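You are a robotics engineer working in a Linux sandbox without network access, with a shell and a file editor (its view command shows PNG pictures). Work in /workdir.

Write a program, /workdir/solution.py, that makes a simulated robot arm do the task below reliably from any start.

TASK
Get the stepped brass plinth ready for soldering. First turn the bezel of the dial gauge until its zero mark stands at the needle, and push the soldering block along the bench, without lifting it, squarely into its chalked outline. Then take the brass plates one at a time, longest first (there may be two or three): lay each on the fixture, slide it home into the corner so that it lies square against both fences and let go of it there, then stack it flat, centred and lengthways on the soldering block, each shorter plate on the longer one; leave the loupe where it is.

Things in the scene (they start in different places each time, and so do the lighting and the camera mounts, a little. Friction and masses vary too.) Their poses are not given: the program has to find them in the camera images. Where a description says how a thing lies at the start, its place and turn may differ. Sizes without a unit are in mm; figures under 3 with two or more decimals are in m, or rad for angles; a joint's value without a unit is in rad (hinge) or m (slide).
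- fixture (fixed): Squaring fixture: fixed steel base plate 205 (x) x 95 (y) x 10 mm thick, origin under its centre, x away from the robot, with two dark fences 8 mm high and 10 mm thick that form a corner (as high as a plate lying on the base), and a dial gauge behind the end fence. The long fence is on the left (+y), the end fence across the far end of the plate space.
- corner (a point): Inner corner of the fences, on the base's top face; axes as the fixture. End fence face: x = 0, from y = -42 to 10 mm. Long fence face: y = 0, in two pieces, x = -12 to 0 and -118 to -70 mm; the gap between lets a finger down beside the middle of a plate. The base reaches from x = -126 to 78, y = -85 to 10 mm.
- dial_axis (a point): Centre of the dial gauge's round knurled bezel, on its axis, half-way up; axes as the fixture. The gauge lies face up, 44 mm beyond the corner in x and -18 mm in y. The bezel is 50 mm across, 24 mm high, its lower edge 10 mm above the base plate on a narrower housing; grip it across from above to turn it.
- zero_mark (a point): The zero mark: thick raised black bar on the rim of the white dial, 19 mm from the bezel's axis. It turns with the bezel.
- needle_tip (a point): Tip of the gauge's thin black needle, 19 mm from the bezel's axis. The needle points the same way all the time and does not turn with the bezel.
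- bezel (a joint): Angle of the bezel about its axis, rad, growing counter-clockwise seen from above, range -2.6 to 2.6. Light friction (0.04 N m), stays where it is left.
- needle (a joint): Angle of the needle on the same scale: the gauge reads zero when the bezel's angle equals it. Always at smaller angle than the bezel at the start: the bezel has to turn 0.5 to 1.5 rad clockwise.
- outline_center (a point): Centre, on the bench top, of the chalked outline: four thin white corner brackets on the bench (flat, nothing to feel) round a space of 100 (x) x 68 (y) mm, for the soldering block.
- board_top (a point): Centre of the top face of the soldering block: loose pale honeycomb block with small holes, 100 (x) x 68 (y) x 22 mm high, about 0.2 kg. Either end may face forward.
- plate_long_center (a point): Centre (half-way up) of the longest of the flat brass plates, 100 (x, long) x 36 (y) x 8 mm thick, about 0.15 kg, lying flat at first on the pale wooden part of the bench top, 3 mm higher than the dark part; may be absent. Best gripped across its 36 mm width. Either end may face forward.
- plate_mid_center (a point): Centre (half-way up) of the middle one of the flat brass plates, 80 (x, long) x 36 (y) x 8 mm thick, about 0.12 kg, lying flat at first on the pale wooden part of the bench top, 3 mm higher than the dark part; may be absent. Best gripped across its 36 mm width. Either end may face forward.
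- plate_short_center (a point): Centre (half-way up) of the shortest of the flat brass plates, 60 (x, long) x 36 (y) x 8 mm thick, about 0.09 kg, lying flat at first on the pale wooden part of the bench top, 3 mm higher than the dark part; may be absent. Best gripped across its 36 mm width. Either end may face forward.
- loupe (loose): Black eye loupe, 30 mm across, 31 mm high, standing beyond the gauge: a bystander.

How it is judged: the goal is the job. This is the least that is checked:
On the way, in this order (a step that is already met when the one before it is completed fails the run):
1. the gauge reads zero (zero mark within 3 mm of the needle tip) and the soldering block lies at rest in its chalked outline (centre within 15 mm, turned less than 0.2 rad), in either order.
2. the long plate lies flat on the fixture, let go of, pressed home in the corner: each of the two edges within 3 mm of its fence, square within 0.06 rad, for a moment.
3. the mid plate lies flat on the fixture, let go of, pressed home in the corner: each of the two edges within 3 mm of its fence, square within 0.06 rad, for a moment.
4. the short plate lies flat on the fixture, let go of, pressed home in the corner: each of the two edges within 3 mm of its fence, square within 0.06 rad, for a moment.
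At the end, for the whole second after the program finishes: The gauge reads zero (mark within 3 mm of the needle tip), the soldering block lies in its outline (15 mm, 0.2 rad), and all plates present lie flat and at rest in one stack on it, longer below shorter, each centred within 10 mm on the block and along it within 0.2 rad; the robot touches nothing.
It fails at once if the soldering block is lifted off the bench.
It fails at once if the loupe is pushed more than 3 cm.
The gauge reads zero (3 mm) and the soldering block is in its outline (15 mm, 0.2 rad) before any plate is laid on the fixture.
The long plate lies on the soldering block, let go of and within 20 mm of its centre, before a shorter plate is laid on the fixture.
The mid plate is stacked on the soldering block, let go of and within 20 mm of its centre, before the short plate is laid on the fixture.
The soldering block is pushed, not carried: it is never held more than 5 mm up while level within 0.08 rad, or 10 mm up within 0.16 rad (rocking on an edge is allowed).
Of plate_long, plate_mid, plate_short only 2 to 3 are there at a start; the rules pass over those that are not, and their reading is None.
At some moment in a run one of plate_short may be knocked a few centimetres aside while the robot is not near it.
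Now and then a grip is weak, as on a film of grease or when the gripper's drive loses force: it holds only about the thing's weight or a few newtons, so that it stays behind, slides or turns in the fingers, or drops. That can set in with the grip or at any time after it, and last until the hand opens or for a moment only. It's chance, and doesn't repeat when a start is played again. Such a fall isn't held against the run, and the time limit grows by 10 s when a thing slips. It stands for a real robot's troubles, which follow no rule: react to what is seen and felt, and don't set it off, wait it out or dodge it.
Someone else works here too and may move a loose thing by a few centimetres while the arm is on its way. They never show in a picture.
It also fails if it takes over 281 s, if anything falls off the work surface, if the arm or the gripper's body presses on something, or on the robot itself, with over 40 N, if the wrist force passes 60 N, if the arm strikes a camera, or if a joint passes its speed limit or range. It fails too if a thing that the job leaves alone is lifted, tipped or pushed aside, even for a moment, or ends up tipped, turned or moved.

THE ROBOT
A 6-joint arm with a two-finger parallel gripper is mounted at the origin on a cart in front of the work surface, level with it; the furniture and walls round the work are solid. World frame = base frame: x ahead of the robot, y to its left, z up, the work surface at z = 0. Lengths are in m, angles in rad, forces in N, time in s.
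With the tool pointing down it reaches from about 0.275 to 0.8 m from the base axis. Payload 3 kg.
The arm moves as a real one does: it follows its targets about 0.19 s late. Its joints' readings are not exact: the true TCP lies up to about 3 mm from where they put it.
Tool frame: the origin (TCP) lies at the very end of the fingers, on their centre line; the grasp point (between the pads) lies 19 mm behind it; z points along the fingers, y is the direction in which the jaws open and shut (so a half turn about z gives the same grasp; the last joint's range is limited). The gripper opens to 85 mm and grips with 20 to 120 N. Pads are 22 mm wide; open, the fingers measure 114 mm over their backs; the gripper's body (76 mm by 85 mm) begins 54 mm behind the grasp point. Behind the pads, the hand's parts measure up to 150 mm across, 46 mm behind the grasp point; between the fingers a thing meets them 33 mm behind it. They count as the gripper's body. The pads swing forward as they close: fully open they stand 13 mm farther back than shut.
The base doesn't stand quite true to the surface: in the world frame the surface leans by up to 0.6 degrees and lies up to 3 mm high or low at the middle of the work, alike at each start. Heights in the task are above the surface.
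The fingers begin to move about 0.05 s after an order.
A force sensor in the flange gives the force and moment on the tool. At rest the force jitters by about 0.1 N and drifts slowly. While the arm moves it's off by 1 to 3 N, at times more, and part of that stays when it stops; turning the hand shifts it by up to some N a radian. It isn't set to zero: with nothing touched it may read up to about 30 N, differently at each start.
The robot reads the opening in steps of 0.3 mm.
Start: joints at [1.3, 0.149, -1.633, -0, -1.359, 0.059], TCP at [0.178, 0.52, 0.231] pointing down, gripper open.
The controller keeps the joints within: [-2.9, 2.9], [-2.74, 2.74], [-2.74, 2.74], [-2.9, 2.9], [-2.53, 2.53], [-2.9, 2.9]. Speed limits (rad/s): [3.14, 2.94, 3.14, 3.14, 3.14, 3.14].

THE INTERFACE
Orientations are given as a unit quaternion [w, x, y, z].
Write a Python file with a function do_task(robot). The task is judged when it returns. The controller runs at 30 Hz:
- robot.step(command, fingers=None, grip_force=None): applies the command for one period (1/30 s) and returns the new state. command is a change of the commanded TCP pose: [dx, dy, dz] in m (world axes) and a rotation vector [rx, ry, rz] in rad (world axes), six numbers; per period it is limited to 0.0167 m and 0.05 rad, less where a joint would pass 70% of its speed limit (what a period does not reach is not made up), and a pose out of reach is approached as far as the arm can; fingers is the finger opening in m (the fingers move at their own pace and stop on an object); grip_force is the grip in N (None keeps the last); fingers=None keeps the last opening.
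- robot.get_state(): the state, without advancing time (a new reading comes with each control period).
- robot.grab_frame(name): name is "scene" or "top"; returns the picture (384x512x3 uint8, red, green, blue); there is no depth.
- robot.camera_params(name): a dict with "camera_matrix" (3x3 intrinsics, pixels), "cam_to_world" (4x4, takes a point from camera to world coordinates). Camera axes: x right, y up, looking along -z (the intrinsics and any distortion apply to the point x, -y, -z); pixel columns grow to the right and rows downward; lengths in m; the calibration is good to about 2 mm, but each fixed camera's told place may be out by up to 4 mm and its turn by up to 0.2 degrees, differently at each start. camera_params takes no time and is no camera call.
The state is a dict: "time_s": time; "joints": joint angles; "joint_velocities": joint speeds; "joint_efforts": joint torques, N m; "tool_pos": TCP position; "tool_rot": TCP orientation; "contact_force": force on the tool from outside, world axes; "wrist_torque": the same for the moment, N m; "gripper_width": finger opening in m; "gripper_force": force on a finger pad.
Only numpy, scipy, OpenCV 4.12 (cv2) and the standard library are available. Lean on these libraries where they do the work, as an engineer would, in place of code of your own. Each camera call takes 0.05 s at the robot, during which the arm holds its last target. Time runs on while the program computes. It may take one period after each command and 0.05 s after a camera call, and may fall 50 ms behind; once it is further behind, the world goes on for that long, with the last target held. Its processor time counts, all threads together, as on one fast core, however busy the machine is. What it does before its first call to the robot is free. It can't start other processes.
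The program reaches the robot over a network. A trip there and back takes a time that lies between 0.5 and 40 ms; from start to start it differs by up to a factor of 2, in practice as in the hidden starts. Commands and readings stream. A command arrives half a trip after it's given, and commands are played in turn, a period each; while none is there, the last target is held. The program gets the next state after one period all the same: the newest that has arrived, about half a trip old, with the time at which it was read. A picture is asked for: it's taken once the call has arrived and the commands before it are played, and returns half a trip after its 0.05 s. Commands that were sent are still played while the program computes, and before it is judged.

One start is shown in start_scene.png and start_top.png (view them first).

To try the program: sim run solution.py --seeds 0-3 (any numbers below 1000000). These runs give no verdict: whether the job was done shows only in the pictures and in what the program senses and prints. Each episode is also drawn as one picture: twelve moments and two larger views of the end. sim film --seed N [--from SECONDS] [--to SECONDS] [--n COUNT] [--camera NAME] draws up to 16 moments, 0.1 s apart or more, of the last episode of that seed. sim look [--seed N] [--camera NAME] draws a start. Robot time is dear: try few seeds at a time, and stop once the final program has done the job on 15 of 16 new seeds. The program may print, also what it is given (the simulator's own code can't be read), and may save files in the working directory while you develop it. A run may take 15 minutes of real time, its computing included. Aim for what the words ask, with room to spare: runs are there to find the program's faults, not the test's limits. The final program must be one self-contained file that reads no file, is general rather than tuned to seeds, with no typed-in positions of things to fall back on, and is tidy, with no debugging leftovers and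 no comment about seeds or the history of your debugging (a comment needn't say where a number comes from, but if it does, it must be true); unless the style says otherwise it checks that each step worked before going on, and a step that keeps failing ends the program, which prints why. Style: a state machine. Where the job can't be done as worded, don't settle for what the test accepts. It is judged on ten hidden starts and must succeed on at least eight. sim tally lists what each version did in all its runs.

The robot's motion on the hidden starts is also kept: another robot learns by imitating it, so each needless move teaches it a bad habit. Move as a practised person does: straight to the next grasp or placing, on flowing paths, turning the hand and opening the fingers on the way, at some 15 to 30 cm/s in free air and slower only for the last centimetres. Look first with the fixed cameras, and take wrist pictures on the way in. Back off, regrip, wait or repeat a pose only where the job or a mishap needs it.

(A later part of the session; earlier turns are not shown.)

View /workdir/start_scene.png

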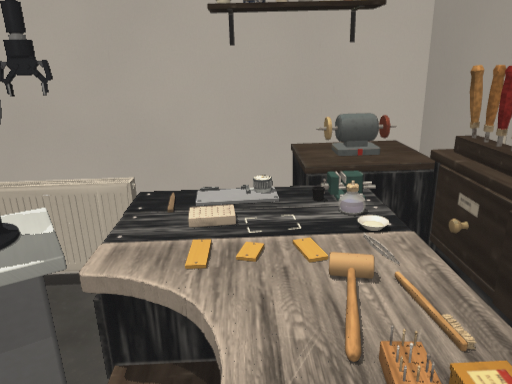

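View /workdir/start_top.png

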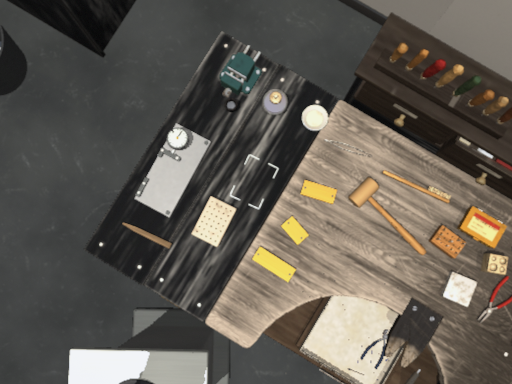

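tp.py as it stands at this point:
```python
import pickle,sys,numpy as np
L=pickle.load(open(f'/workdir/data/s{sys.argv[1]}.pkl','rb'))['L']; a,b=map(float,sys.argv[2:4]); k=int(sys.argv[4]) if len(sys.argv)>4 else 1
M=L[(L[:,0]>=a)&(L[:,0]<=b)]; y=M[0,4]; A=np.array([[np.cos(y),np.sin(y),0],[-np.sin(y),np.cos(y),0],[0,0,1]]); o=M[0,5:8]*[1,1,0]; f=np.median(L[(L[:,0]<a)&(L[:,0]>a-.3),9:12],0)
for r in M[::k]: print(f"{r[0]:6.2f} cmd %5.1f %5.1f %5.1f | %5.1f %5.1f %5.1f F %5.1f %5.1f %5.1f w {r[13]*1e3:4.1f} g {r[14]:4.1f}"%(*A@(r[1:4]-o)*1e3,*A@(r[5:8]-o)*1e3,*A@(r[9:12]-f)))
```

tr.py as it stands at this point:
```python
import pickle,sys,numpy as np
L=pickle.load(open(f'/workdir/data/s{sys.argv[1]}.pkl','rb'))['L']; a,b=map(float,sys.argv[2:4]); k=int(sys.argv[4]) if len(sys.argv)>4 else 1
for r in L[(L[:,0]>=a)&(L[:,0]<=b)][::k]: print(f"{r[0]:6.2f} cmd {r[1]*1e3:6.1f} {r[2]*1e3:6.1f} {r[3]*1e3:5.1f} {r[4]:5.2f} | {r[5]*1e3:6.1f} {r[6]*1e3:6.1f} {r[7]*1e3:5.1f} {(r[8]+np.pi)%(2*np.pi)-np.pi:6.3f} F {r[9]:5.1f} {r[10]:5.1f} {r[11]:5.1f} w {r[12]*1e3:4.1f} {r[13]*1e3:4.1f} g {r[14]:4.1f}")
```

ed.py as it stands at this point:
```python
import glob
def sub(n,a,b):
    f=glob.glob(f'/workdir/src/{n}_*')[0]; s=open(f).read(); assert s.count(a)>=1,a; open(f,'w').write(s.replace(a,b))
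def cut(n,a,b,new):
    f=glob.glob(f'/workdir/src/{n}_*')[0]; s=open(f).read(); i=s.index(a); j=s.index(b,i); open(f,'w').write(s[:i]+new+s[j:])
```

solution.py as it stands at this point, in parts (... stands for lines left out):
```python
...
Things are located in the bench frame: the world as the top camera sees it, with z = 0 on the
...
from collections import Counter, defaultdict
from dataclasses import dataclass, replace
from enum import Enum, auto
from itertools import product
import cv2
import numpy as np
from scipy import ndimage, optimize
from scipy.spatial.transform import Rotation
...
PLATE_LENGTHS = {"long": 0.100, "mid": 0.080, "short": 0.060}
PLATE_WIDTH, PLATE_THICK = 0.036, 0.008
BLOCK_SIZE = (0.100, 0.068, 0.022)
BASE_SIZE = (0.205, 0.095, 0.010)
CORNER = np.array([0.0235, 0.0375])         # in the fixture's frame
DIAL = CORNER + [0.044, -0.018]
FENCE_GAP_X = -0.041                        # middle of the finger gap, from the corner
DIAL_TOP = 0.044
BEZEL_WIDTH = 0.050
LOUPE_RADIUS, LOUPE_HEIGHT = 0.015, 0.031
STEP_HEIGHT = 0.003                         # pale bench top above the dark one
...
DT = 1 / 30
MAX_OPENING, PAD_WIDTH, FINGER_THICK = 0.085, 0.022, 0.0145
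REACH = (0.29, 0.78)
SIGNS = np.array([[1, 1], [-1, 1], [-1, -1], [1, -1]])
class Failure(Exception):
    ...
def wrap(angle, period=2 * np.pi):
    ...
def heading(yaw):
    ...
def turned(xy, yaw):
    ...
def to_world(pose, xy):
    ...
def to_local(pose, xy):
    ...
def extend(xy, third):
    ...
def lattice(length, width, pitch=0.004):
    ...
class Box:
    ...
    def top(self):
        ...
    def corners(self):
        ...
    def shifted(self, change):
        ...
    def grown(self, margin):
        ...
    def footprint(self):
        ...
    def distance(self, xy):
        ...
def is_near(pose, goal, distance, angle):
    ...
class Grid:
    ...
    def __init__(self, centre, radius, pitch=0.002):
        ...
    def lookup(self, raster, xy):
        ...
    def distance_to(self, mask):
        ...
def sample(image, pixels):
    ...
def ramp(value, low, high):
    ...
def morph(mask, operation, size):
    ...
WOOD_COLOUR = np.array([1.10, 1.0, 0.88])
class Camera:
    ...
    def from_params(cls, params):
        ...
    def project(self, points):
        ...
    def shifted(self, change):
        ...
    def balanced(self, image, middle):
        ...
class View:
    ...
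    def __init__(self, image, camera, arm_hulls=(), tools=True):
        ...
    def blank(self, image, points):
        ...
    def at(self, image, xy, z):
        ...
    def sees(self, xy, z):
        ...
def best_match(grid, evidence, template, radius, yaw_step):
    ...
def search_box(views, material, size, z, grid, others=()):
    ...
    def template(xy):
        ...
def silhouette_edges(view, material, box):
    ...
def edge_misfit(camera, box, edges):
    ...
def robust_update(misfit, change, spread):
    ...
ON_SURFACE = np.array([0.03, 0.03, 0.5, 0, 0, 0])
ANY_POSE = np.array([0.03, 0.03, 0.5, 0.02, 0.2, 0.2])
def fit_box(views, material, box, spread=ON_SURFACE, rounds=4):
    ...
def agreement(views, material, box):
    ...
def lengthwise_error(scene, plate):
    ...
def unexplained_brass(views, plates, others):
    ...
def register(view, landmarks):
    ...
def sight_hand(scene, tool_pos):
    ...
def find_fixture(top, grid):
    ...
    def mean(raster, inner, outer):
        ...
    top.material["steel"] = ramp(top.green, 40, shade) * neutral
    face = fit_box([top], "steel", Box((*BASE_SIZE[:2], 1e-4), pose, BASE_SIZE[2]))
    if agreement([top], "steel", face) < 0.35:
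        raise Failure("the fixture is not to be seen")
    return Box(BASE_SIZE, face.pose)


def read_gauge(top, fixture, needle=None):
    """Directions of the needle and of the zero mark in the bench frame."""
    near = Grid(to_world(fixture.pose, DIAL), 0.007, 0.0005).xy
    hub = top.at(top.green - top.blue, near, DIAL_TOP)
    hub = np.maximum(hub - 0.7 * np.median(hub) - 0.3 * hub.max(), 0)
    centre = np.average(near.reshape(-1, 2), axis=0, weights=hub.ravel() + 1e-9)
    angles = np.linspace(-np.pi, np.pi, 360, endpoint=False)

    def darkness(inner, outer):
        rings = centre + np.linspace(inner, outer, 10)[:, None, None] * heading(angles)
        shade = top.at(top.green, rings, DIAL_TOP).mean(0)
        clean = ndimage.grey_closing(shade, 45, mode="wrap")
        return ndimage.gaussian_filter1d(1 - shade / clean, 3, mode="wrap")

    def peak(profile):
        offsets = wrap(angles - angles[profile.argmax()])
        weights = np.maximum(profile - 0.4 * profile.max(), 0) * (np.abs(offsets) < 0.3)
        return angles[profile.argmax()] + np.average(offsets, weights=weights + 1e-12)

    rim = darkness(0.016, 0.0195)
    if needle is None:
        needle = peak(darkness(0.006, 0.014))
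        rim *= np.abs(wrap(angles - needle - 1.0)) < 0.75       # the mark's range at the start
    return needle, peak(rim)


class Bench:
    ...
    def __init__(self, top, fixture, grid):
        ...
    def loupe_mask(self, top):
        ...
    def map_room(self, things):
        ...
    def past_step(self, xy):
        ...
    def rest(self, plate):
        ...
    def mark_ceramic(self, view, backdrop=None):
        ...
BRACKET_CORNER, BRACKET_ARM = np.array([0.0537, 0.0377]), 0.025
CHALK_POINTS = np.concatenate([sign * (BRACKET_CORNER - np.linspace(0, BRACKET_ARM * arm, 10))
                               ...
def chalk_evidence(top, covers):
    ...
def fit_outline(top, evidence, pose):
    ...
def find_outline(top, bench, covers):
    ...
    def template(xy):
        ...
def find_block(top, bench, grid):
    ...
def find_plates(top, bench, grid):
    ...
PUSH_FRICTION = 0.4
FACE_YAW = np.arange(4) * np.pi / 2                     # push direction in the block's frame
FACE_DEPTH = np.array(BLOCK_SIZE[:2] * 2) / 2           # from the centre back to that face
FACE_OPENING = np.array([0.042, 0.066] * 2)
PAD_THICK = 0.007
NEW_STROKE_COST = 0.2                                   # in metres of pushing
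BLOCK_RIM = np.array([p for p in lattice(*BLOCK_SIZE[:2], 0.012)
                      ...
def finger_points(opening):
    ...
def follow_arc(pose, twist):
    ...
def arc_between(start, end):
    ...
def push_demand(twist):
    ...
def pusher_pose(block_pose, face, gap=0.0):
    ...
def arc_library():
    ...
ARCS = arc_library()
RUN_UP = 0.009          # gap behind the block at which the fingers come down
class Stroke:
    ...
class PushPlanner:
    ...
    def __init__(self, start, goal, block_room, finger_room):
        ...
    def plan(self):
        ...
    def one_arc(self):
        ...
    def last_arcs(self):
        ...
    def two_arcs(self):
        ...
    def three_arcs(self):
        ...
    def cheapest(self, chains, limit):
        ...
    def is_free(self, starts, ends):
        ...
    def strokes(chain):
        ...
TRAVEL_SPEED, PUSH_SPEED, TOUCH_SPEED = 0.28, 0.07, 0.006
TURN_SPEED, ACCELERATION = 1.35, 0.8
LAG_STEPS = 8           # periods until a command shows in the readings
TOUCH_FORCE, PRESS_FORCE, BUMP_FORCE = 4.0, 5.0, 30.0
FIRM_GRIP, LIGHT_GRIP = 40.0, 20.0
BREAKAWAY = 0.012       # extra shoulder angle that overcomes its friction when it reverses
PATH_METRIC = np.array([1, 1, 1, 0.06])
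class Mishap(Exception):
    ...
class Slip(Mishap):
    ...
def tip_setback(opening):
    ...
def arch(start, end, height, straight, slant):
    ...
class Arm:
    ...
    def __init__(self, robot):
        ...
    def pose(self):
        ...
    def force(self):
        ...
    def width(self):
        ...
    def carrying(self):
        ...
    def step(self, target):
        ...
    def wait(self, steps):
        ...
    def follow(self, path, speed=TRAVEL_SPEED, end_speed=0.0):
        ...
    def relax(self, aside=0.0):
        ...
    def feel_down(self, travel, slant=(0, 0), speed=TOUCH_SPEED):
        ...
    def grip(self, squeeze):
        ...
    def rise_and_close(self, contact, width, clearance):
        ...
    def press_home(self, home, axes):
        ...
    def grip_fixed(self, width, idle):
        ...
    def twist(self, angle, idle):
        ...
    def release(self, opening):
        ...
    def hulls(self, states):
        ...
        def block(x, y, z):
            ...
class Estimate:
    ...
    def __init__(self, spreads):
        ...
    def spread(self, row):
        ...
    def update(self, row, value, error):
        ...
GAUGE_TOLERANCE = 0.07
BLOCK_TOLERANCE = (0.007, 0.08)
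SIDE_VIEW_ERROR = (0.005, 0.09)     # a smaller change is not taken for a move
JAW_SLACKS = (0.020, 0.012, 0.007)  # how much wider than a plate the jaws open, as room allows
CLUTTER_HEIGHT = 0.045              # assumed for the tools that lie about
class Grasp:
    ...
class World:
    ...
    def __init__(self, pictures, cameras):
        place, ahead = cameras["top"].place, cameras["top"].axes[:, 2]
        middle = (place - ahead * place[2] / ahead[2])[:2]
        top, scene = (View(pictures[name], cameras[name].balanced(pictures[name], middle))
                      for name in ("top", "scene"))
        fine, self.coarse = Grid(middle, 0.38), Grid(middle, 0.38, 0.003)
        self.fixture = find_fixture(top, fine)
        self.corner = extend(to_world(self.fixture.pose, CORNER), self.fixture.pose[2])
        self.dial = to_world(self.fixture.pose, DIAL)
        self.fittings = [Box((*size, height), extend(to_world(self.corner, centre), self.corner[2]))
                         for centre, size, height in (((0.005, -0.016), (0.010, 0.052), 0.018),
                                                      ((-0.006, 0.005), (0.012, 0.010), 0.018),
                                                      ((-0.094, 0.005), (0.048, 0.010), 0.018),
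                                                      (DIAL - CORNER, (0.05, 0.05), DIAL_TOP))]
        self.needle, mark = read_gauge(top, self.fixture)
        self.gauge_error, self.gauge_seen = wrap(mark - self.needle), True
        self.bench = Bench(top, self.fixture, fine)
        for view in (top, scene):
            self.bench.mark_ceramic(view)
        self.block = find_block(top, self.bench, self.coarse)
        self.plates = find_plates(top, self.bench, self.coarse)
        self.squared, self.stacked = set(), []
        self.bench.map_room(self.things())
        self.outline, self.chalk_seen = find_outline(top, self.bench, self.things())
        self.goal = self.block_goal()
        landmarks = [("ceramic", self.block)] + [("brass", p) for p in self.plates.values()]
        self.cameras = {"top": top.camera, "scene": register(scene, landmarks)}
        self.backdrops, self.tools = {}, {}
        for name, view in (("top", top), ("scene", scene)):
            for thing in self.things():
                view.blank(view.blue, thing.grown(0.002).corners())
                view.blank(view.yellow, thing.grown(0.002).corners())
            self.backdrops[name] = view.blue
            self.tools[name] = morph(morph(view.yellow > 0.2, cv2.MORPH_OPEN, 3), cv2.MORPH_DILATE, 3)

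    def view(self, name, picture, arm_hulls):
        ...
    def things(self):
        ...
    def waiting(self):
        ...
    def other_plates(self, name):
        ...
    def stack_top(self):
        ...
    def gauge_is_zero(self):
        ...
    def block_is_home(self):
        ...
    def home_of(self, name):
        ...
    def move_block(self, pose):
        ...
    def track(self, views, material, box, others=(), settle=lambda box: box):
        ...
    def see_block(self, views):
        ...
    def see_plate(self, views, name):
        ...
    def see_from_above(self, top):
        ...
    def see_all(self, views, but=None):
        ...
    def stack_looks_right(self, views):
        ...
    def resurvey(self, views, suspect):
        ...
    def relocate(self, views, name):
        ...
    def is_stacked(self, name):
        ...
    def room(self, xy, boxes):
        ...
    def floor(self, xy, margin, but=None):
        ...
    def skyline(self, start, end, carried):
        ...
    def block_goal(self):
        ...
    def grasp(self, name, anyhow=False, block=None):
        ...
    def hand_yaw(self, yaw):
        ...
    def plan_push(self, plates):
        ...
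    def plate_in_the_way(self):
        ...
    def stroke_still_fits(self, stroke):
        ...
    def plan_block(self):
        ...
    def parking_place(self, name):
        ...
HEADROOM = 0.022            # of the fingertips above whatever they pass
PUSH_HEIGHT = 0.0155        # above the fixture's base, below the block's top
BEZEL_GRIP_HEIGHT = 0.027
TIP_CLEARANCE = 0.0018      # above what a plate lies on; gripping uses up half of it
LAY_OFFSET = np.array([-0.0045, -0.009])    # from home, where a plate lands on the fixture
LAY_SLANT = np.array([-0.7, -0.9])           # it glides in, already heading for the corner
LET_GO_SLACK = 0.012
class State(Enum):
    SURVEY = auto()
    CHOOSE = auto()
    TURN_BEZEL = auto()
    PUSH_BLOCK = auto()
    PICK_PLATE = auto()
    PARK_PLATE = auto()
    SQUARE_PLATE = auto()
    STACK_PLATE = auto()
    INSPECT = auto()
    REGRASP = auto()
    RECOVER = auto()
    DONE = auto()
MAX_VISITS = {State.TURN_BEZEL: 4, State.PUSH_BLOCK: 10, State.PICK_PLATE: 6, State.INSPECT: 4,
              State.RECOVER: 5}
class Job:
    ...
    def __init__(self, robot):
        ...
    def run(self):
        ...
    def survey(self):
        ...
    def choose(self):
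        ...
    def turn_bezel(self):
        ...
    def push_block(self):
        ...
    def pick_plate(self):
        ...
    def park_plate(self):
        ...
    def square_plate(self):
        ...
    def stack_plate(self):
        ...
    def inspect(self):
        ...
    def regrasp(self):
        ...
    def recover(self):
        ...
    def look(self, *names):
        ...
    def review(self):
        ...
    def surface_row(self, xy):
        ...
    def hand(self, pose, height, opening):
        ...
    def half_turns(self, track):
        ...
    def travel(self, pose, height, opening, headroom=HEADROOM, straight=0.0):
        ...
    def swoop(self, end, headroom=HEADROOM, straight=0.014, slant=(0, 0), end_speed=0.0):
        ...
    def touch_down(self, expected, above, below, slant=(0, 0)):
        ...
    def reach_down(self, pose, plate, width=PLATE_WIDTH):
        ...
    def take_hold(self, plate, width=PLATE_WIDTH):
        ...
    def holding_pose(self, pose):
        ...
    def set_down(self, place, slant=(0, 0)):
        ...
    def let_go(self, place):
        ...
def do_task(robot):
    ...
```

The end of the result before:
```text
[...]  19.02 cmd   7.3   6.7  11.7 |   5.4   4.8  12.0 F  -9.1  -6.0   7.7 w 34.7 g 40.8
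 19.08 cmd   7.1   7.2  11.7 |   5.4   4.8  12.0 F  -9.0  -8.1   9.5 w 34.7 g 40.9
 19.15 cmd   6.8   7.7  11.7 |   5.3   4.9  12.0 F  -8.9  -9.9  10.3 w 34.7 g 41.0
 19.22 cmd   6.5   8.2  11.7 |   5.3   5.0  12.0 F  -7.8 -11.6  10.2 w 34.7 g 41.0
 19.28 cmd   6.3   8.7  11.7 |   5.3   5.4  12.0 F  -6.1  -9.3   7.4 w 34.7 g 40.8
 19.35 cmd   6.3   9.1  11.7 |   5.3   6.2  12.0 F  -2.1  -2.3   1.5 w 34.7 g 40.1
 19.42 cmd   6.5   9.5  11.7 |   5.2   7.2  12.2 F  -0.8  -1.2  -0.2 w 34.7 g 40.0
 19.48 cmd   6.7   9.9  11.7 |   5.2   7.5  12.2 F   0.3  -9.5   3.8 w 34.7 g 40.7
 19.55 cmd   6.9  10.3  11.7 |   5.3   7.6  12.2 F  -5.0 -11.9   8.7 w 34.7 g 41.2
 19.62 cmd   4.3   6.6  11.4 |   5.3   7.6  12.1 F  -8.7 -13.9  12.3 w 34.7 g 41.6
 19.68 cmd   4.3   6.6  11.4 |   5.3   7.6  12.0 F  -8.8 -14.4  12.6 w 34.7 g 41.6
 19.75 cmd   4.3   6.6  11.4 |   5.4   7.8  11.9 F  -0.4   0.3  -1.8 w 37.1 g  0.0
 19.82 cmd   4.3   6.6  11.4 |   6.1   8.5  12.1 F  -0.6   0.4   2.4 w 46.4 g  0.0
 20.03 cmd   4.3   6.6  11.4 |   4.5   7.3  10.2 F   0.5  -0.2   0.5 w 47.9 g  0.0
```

```bash
cd /workdir; python3 tp.py 4 20.3 20.9; echo; python3 tp.py 11 34.1 34.7; echo; python3 tp.py 12 51.85 52.5;echo; python3 tp.py 12 40.45 41.1; grep -E "see_block|plan_block" data/s12.txt | head -9; python3 tr.py 6 10.3 11.5 3
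python3 - <<'E'
from ed import *
sub(2,'''def read_gauge(''','''def mark_base(scene, fixture):
    """Mark the base's top face in the side view, by its near half; returns that face."""
    face = Box((*BASE_SIZE[:2], 1e-4), fixture.pose, fixture.top)
    shade = np.median(scene.at(scene.green, face.footprint(), face.z))
    scene.material["steel"] = ramp(scene.green, 0.62 * shade, shade) * (scene.warmth < 0.08)
    scene.uncovered["steel"] = (scene.warmth < 0.08).astype(np.float32)
    far_half = np.r_[turned([0, 0.75 * BASE_SIZE[1]], face.pose[2]), 0, 0, 0, 0]
    scene.blank(scene.uncovered["steel"], face.shifted(far_half).corners())
    return face


def read_gauge(''')
sub(5,'''        self.cameras =''','''        landmarks.append(("steel", mark_base(scene, self.fixture)))
        self.cameras =''')
E
cat > t5.py <<'E'
import pickle,sys,glob,re,numpy as np
src=''.join(open(f).read() for f in sorted(glob.glob('src/*.py')))
np.set_printoptions(precision=1,suppress=True,linewidth=200)
for code in (src.replace('landmarks.append(','('),src):
  exec(code); print()
  for f in sorted(glob.glob('data/s*.pkl')):
    d=pickle.load(open(f,'rb')); w=World({p[0]:p[1] for p in d['P'][:2]},{n:Camera.from_params(c) for n,c in d['cams'].items()})
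    m=re.search(r'([\d.]+) +lengthwise',open(f[:-3]+'txt').read())
    if not m: continue
    t=float(m[1]); B=w.home_of(list(w.plates)[0])
    n,im,s0,s1=min([p for p in d['P'] if p[0]=='scene'],key=lambda p:abs(p[3]['time_s']-t)); v=w.view(n,im,Arm.hulls(None,[s0,s1])); v0=w.view('scene',d['P'][1][1],[])
    print(f,to_local(B.pose,fit_box([v],'brass',B).pose[:2])*1e3,round(lengthwise_error(v,B)*1e3,1),'start:',*[(fit_box([v0],m_,x).pose-x.pose)[:2]*1e3 for m_,x in [('ceramic',w.block)]+[('brass',p) for p in w.plates.values()]])
E
python3 t5.py
```

```text
 20.30 cmd  -0.0  -0.6  11.4 |   0.0   0.0  11.8 F   0.1  -0.4   0.2 w 38.7 g  0.0
 20.33 cmd  -0.0  -0.6  11.4 |   0.0   0.0  11.9 F  -0.3   2.9   1.2 w 36.2 g  1.3
 20.37 cmd  -0.0  -0.6  11.4 |   0.0   0.0  12.1 F  -2.5  -1.5   7.6 w 34.7 g 40.1
 20.40 cmd  -0.0  -0.6  11.4 |   0.0   0.0  12.2 F  -2.2  -1.1  -1.2 w 34.7 g 39.9
 20.43 cmd  -0.0  -0.6  11.4 |   0.0   0.0  12.2 F  -0.4   0.8   1.4 w 34.7 g 40.2
 20.47 cmd  -0.0  -0.6  12.3 |   0.0   0.0  12.2 F   0.3   1.4   2.9 w 34.7 g 40.3
 20.50 cmd  -0.0  -0.6  13.2 |   0.0   0.0  12.2 F   0.8   1.0   3.0 w 34.7 g 40.3
 20.53 cmd  -0.0  -0.6  15.3 |   0.0   0.0  12.2 F   0.8   1.1   2.5 w 34.7 g 40.3
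 20.57 cmd  -0.0  -0.6  18.4 |   0.0   0.0  12.2 F   0.7   1.2   2.3 w 34.7 g 40.3
 20.60 cmd  -0.0  -0.6  22.2 |   0.0   0.0  12.3 F  -0.3  -0.1  -2.2 w 34.7 g 34.0
 20.63 cmd   0.1  -0.7  27.0 |   0.2   0.1  12.7 F  -0.5  -0.3  -1.1 w 35.6 g 11.0
 20.67 cmd   0.5  -1.2  32.6 |   0.5   0.3  13.6 F  -0.3  -2.1  -0.6 w 35.9 g  4.4
 20.70 cmd   1.4  -2.6  38.8 |   0.7   0.4  15.0 F   0.2  -5.4  -1.2 w 35.9 g  3.9
 20.73 cmd   3.0  -4.9  44.9 |   0.4   0.3  17.0 F  -0.4  -0.4  -0.7 w 35.9 g  2.5
 20.77 cmd   5.2  -8.1  50.2 |  -0.2  -0.2  19.7 F  -0.2  -0.5  -0.9 w 34.4 g  0.0
 20.80 cmd   8.0 -12.3  54.7 |  -1.0  -0.7  23.1 F   0.5  -0.6   0.4 w 29.2 g  0.0
 20.83 cmd   8.0 -12.3  55.6 |  -2.0  -1.4  27.0 F   0.2  -0.3  -0.1 w 23.9 g  0.0
 20.87 cmd   8.0 -12.3  56.4 |  -2.7  -2.3  31.4 F  -1.2  -0.0  -1.0 w 18.4 g  0.0
 20.90 cmd   8.0 -12.3  58.5 |  -2.3  -3.5  36.4 F  -1.4  -0.6  -0.1 w 19.6 g  0.0

 34.11 cmd  -0.2  -0.8  11.3 |   0.0   0.0  11.8 F   0.1  -0.2  -0.0 w 38.7 g  0.0
 34.14 cmd  -0.2  -0.8  11.3 |  -0.0  -0.0  11.8 F   0.2  -0.5   0.1 w 36.2 g  0.0
 34.17 cmd  -0.2  -0.8  11.3 |  -0.0   0.0  12.0 F  -3.7  -1.7  10.1 w 34.7 g 40.1
 34.21 cmd  -0.2  -0.8  11.3 |  -0.0   0.0  12.1 F  -3.0  -1.6  -0.7 w 34.7 g 39.9
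 34.24 cmd  -0.2  -0.8  11.3 |  -0.0  -0.0  12.1 F  -0.9   0.1   2.2 w 34.7 g 40.2
 34.27 cmd  -0.2  -0.8  12.2 |  -0.0  -0.0  12.1 F   0.1   0.7   3.2 w 34.7 g 40.3
 34.31 cmd  -0.2  -0.8  13.1 |  -0.0  -0.0  12.1 F   0.0   0.8   2.8 w 34.7 g 40.3
 34.34 cmd  -0.2  -0.8  15.3 |  -0.0  -0.0  12.1 F   0.1   0.9   2.8 w 34.7 g 40.3
 34.38 cmd  -0.2  -0.8  18.3 |  -0.0   0.0  12.1 F   0.3   0.9   2.5 w 34.7 g 40.2
 34.41 cmd  -0.2  -0.8  22.3 |  -0.0  -0.0  12.2 F  -0.8   0.2  -1.5 w 34.7 g 36.9
 34.44 cmd  -0.1  -0.9  27.1 |   0.1   0.1  12.7 F  -1.2  -2.8  -2.4 w 35.3 g 21.2
 34.48 cmd   0.3  -1.4  32.7 |   0.4   0.2  13.5 F  -0.6  -7.5  -1.6 w 35.3 g 18.9
 34.51 cmd   1.4  -2.8  39.1 |   0.3   0.1  14.9 F  -0.1  -5.3  -2.3 w 35.3 g 16.8
 34.54 cmd   3.2  -5.0  45.2 |  -0.0  -0.0  16.9 F   0.0   0.5  -1.3 w 35.3 g 12.6
 34.58 cmd   5.7  -8.2  50.5 |  -0.5  -0.4  19.7 F  -0.1  -0.1  -1.5 w 33.2 g  0.0
 34.61 cmd   9.0 -12.1  55.0 |  -1.2  -0.9  23.0 F  -0.5  -0.4  -1.4 w 27.9 g  0.0
 34.64 cmd   9.0 -12.1  55.9 |  -2.2  -1.7  26.9 F  -1.4   0.3  -1.6 w 22.4 g  0.0
 34.67 cmd   9.0 -12.1  56.8 |  -2.5  -3.0  31.4 F  -2.1   0.5  -1.9 w 17.2 g  0.0

 51.86 cmd   0.1  -0.6  11.1 |   0.0   0.0  11.3 F   0.6  -0.7   0.5 w 35.9 g  2.2
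 51.89 cmd   0.1  -0.6  11.1 |   0.1   0.0  11.5 F  -1.2  -0.8   4.4 w 34.7 g 40.6
 51.92 cmd   0.1  -0.6  11.1 |   0.1   0.0  11.6 F  -0.6  -0.1  -1.1 w 34.7 g 39.9
 51.96 cmd   0.1  -0.6  11.1 |  -0.0  -0.0  11.6 F   0.2   0.0  -0.8 w 34.7 g 40.0
 51.99 cmd   0.1  -0.6  12.0 |  -0.1  -0.1  11.5 F   0.3   0.1  -0.0 w 34.7 g 40.0
 52.02 cmd   0.1  -0.6  12.9 |  -0.1  -0.1  11.5 F   0.4  -0.1  -0.7 w 34.7 g 40.0
 52.06 cmd   0.1  -0.6  15.0 |  -0.1  -0.1  11.6 F   0.1   0.2  -1.3 w 34.7 g 40.0
 52.09 cmd   0.1  -0.6  18.0 |  -0.1  -0.1  11.7 F  -0.2   0.4  -1.2 w 34.7 g 40.0
 52.12 cmd   0.1  -0.6  21.9 |  -0.0  -0.0  12.0 F   0.3  -0.1  -1.3 w 35.6 g 13.3
 52.16 cmd   0.1  -0.7  26.6 |   0.2   0.1  12.5 F  -0.2  -0.4  -1.0 w 35.9 g  5.2
 52.19 cmd   0.4  -1.4  32.2 |   0.5   0.3  13.5 F   0.1  -2.5  -1.6 w 35.9 g  5.0
 52.23 cmd   1.0  -2.8  38.5 |   0.7   0.4  15.1 F   0.6  -2.3  -0.9 w 35.9 g  4.7
 52.26 cmd   2.0  -5.4  44.6 |   0.4   0.2  17.3 F   0.3  -0.4  -0.9 w 35.9 g  2.4
 52.29 cmd   3.4  -9.1  49.9 |  -0.3  -0.3  20.2 F   0.5   0.9  -1.3 w 33.2 g  0.0
 52.33 cmd   5.3 -13.7  54.5 |  -1.2  -0.9  23.8 F   0.6  -0.0  -1.4 w 27.6 g  0.0
 52.36 cmd   5.3 -13.7  55.3 |  -2.1  -1.5  28.1 F  -0.8   0.7  -1.1 w 22.4 g  0.0
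 52.39 cmd   5.3 -13.7  56.2 |  -2.5  -2.7  32.8 F   0.1   0.6  -0.7 w 16.9 g  0.0
 52.42 cmd   5.3 -13.7  58.2 |  -2.2  -4.4  37.6 F   0.4   0.1  -0.6 w 20.6 g  0.0
 52.46 cmd   5.3 -13.7  61.0 |  -1.3  -6.2  42.4 F   0.0  -0.2   0.3 w 25.5 g  0.0
 52.49 cmd   5.3 -13.7  64.6 |   0.0  -7.7  46.8 F   1.0  -0.6   0.2 w 30.4 g  0.0

 40.48 cmd  -0.1  -0.8  11.2 |   0.0   0.0  11.5 F  -1.0  -1.2   1.9 w 34.7 g 40.8
 40.51 cmd  -0.1  -0.8  11.2 |   0.0   0.0  11.6 F  -0.6  -0.7  -1.8 w 34.7 g 40.1
 40.54 cmd  -0.1  -0.8  11.2 |  -0.1  -0.1  11.6 F   0.8  -0.5  -1.1 w 34.7 g 40.2
 40.58 cmd  -0.1  -0.8  12.1 |  -0.2  -0.1  11.6 F   0.5  -0.2  -1.3 w 34.7 g 40.2
 40.61 cmd  -0.1  -0.8  13.0 |  -0.2  -0.2  11.5 F   0.3  -0.5  -1.0 w 34.7 g 40.2
 40.64 cmd  -0.1  -0.8  15.1 |  -0.2  -0.2  11.6 F   0.5  -0.3  -1.2 w 34.7 g 40.2
 40.67 cmd  -0.1  -0.8  18.1 |  -0.2  -0.1  11.7 F  -0.0  -0.1  -1.3 w 34.7 g 40.2
 40.71 cmd  -0.1  -0.8  21.9 |  -0.0  -0.1  12.0 F   0.1  -0.0  -1.2 w 34.7 g 40.2
 40.74 cmd  -0.0  -0.9  26.6 |   0.0   0.0  12.5 F  -3.3  -1.0  -3.8 w 34.7 g 40.1
 40.77 cmd   0.3  -1.4  32.1 |   0.1   0.0  13.4 F  -4.5  -1.8  -5.2 w 34.7 g 40.5
 40.81 cmd   0.9  -2.9  38.3 |   0.0   0.0  14.8 F  -1.1   0.6  -3.2 w 34.7 g 40.7
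 40.84 cmd   2.0  -5.3  44.4 |  -0.1  -0.2  17.0 F   0.1   1.2  -2.0 w 34.7 g 40.8
 40.88 cmd   3.6  -8.8  49.7 |  -0.6  -0.5  20.0 F   0.7   1.1  -2.9 w 34.7 g 40.8
 40.91 cmd   5.6 -13.3  54.3 |  -1.4  -1.0  23.6 F  -0.2   0.5  -1.0 w 34.7 g 40.8
 40.94 cmd   8.1 -18.8  58.3 |  -2.3  -1.7  27.8 F  -0.1   1.3  -1.1 w 34.7 g 40.8
 40.98 cmd  11.1 -25.6  61.4 |  -2.7  -2.9  32.4 F  -0.2   0.7  -1.3 w 34.7 g 40.8
 41.01 cmd  14.6 -33.4  63.8 |  -2.2  -4.8  37.5 F  -0.3   1.5  -1.3 w 34.7 g 40.8
 41.04 cmd  18.3 -41.6  65.2 |  -0.7  -7.4  42.8 F   0.2   2.5  -1.7 w 34.7 g 40.8
 41.08 cmd  22.1 -49.9  65.9 |   1.7 -10.9  48.0 F   0.0   1.7  -0.7 w 34.7 g 40.8
7.28   plan_block ('long', None) [0.000]
8.85   see_block (True, array([-66.7,  66.6]), 1508.1) [0.004]
13.75   plan_block (None, [(3, 126)]) [0.028]
15.32   see_block (True, array([-66.7,  66.6]), 1507.6) [0.008]
18.88   see_block (True, array([-4.3,  6.7]), 14.5) [0.008]
18.88   plan_block (None, [(3, 9)]) [0.016]
19.38   see_block (True, array([-4.3,  6.7]), 14.5) [0.004]
20.48   see_block (True, array([-4.4,  3.9]), 1.2) [0.004]
21.82   see_block (True, array([-4.4,  3.9]), 1.2) [0.004]
 10.32 cmd  565.5 -339.0   1.8 -2.10 |  565.7 -338.8   3.9 -2.101 F  -8.5  -2.1   1.6 w 56.0 55.9 g  0.0
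 10.42 cmd  565.5 -339.0   1.2 -2.10 |  565.7 -338.8   3.2 -2.101 F  -8.9  -2.2   1.6 w 56.0 55.9 g  0.0
 10.52 cmd  565.5 -339.0   0.6 -2.10 |  565.7 -338.8   2.5 -2.101 F  -8.1  -1.6   1.8 w 56.0 55.9 g  0.0
 10.62 cmd  565.5 -339.0   0.0 -2.10 |  565.7 -338.8   1.9 -2.101 F  -8.2  -1.9   1.7 w 56.0 55.9 g  0.0
 10.72 cmd  565.5 -339.0  -0.6 -2.10 |  565.7 -338.8   1.3 -2.101 F  -9.1  -1.9   5.1 w 56.0 55.9 g  1.6
 10.82 cmd  565.5 -339.0  12.5 -2.10 |  565.7 -338.8   1.1 -2.101 F  -9.0   0.1   9.1 w 56.0 55.9 g  3.6
 10.92 cmd  565.5 -339.0   9.4 -2.10 |  565.8 -338.8   1.1 -2.101 F  -8.9   0.1   8.9 w 56.0 55.9 g  3.6
 11.02 cmd  565.5 -339.0   7.8 -2.10 |  564.9 -338.4   1.8 -2.101 F  -9.1  -1.6   1.2 w 56.0 55.9 g  0.0
 11.12 cmd  565.5 -339.0   7.0 -2.10 |  564.1 -338.0   3.3 -2.101 F  -8.1  -2.0   1.3 w 50.2 55.6 g  0.0
 11.22 cmd  565.5 -339.0   6.6 -2.10 |  564.6 -338.2   4.7 -2.101 F  -7.4  -1.9   1.4 w 40.7 48.2 g  0.0
 11.32 cmd  565.5 -339.0   6.2 -2.10 |  564.9 -338.4   5.4 -2.101 F  -8.0  -1.9   1.2 w 32.5 38.7 g  0.8
 11.42 cmd  565.5 -339.0   6.2 -2.10 |  565.0 -338.4   5.9 -2.101 F  -8.1  -1.8   0.8 w 25.0 34.7 g 40.3

data/s0.pkl [ 0.1 -1.9] -1.1 start: [-0.3 -0.1] [0.4 0.3] [0. 0.] [-0.8 -1.3]
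data/s1.pkl [0.6 0.9] 1.8 start: [-0.1  0.5] [ 0.1 -0.1] [-0.3 -0.1] [ 0.1 -0.6]
data/s10.pkl [ 1.  -0.4] -0.5 start: [-0.7 -1.5] [0.2 0.5] [ 0.1 -0.1]
data/s11.pkl [-0.3 -3.2] -1.4 start: [-0.2 -0.1] [0.3 0.5] [0.  0.3] [-0.  -0.7]
data/s12.pkl [-0.6  6.9] -1.3 start: [-0.4  0.3] [ 0.1 -0.5] [0.1 0.4] [ 0. -0.]
data/s2.pkl [-0.5  0.1] -1.5 start: [-0.1 -0.2] [-0. -0.] [0.1 0.1]
data/s4.pkl [-0.6 -0.3] -1.5 start: [-0.6  0.1] [ 0.3 -0.2] [-0.1  0.2] [-0.2  0.4]
data/s5.pkl [-0.6 -1.6] -1.4 start: [0.1 0.4] [-0.3  0.2] [ 0.  -0.3] [ 0.5 -0.8]
data/s6.pkl [0.1 0.1] -0.5 start: [-0.  -0.2] [-0.   0.3] [ 0.  -0.3]
data/s7.pkl [-0.   2.4] -1.0 start: [-0.  -0.2] [-0.   0.3] [0.5 0.6] [ 0.  -0.5]
data/s8.pkl [-0.2 -1.9] 0.7 start: [-0.1  0.2] [-0.2  0.1] [-0.   0.4] [ 1.1 -0.6]
data/s9.pkl [-0.3 -2.8] 0.5 start: [0.  0.4] [ 0.5 -0.4] [-0.1  0.3]

data/s0.pkl [-0.7  0.6] -2.2 start: [-0.1  0.6] [0.3 0.1] [0.6 1. ] [-0.2 -0.4]
data/s1.pkl [0.8 6.8] 1.8 start: [0.8 2.8] [-0.1 -0.4] [-0.5 -0.4] [ 0.3 -0.2]
data/s10.pkl [-0.3  7.7] -1.0 start: [0.4 0.9] [-0.1 -0.1] [0.4 0.4]
data/s11.pkl [-1.2  2.8] -2.0 start: [0.8 1.9] [0.2 0.3] [-0.1 -0.1] [ 0.2 -0.5]
data/s12.pkl [-0.8 10.3] -1.4 start: [0.3 1.3] [ 0.3 -0.2] [0.1 0.7] [-0.2 -0.3]
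data/s2.pkl [-1.1  2.9] -2.5 start: [0.3 0.4] [-0.3 -0.5] [0.2 0.5]
data/s4.pkl [-1.1  4.9] -1.7 start: [0.4 1.3] [ 0.1 -0.4] [-0.3 -0.2] [-0.1  0.7]
data/s5.pkl [-1.1  4.4] -2.1 start: [1.1 2.2] [-0.4 -0.1] [-0.2 -0.5] [ 0.6 -0.5]
data/s6.pkl [-0.   3.5] -0.6 start: [0.4 0.7] [-0.3 -0. ] [0.5 0.3]
data/s7.pkl [-0.6  7.4] -1.9 start: [0.6 1. ] [-0.2 -0.2] [0.4 0.4] [ 0.1 -0.5]
data/s8.pkl [-0.2  0.3] 0.6 start: [0.4 1.2] [-0.1  0.3] [-0.1  0.1] [ 1.1 -0.7]
data/s9.pkl [-0.6  1.7] 0.2 start: [0.5 1.7] [ 0.6 -0.3] [-0.4 -0.2]
```

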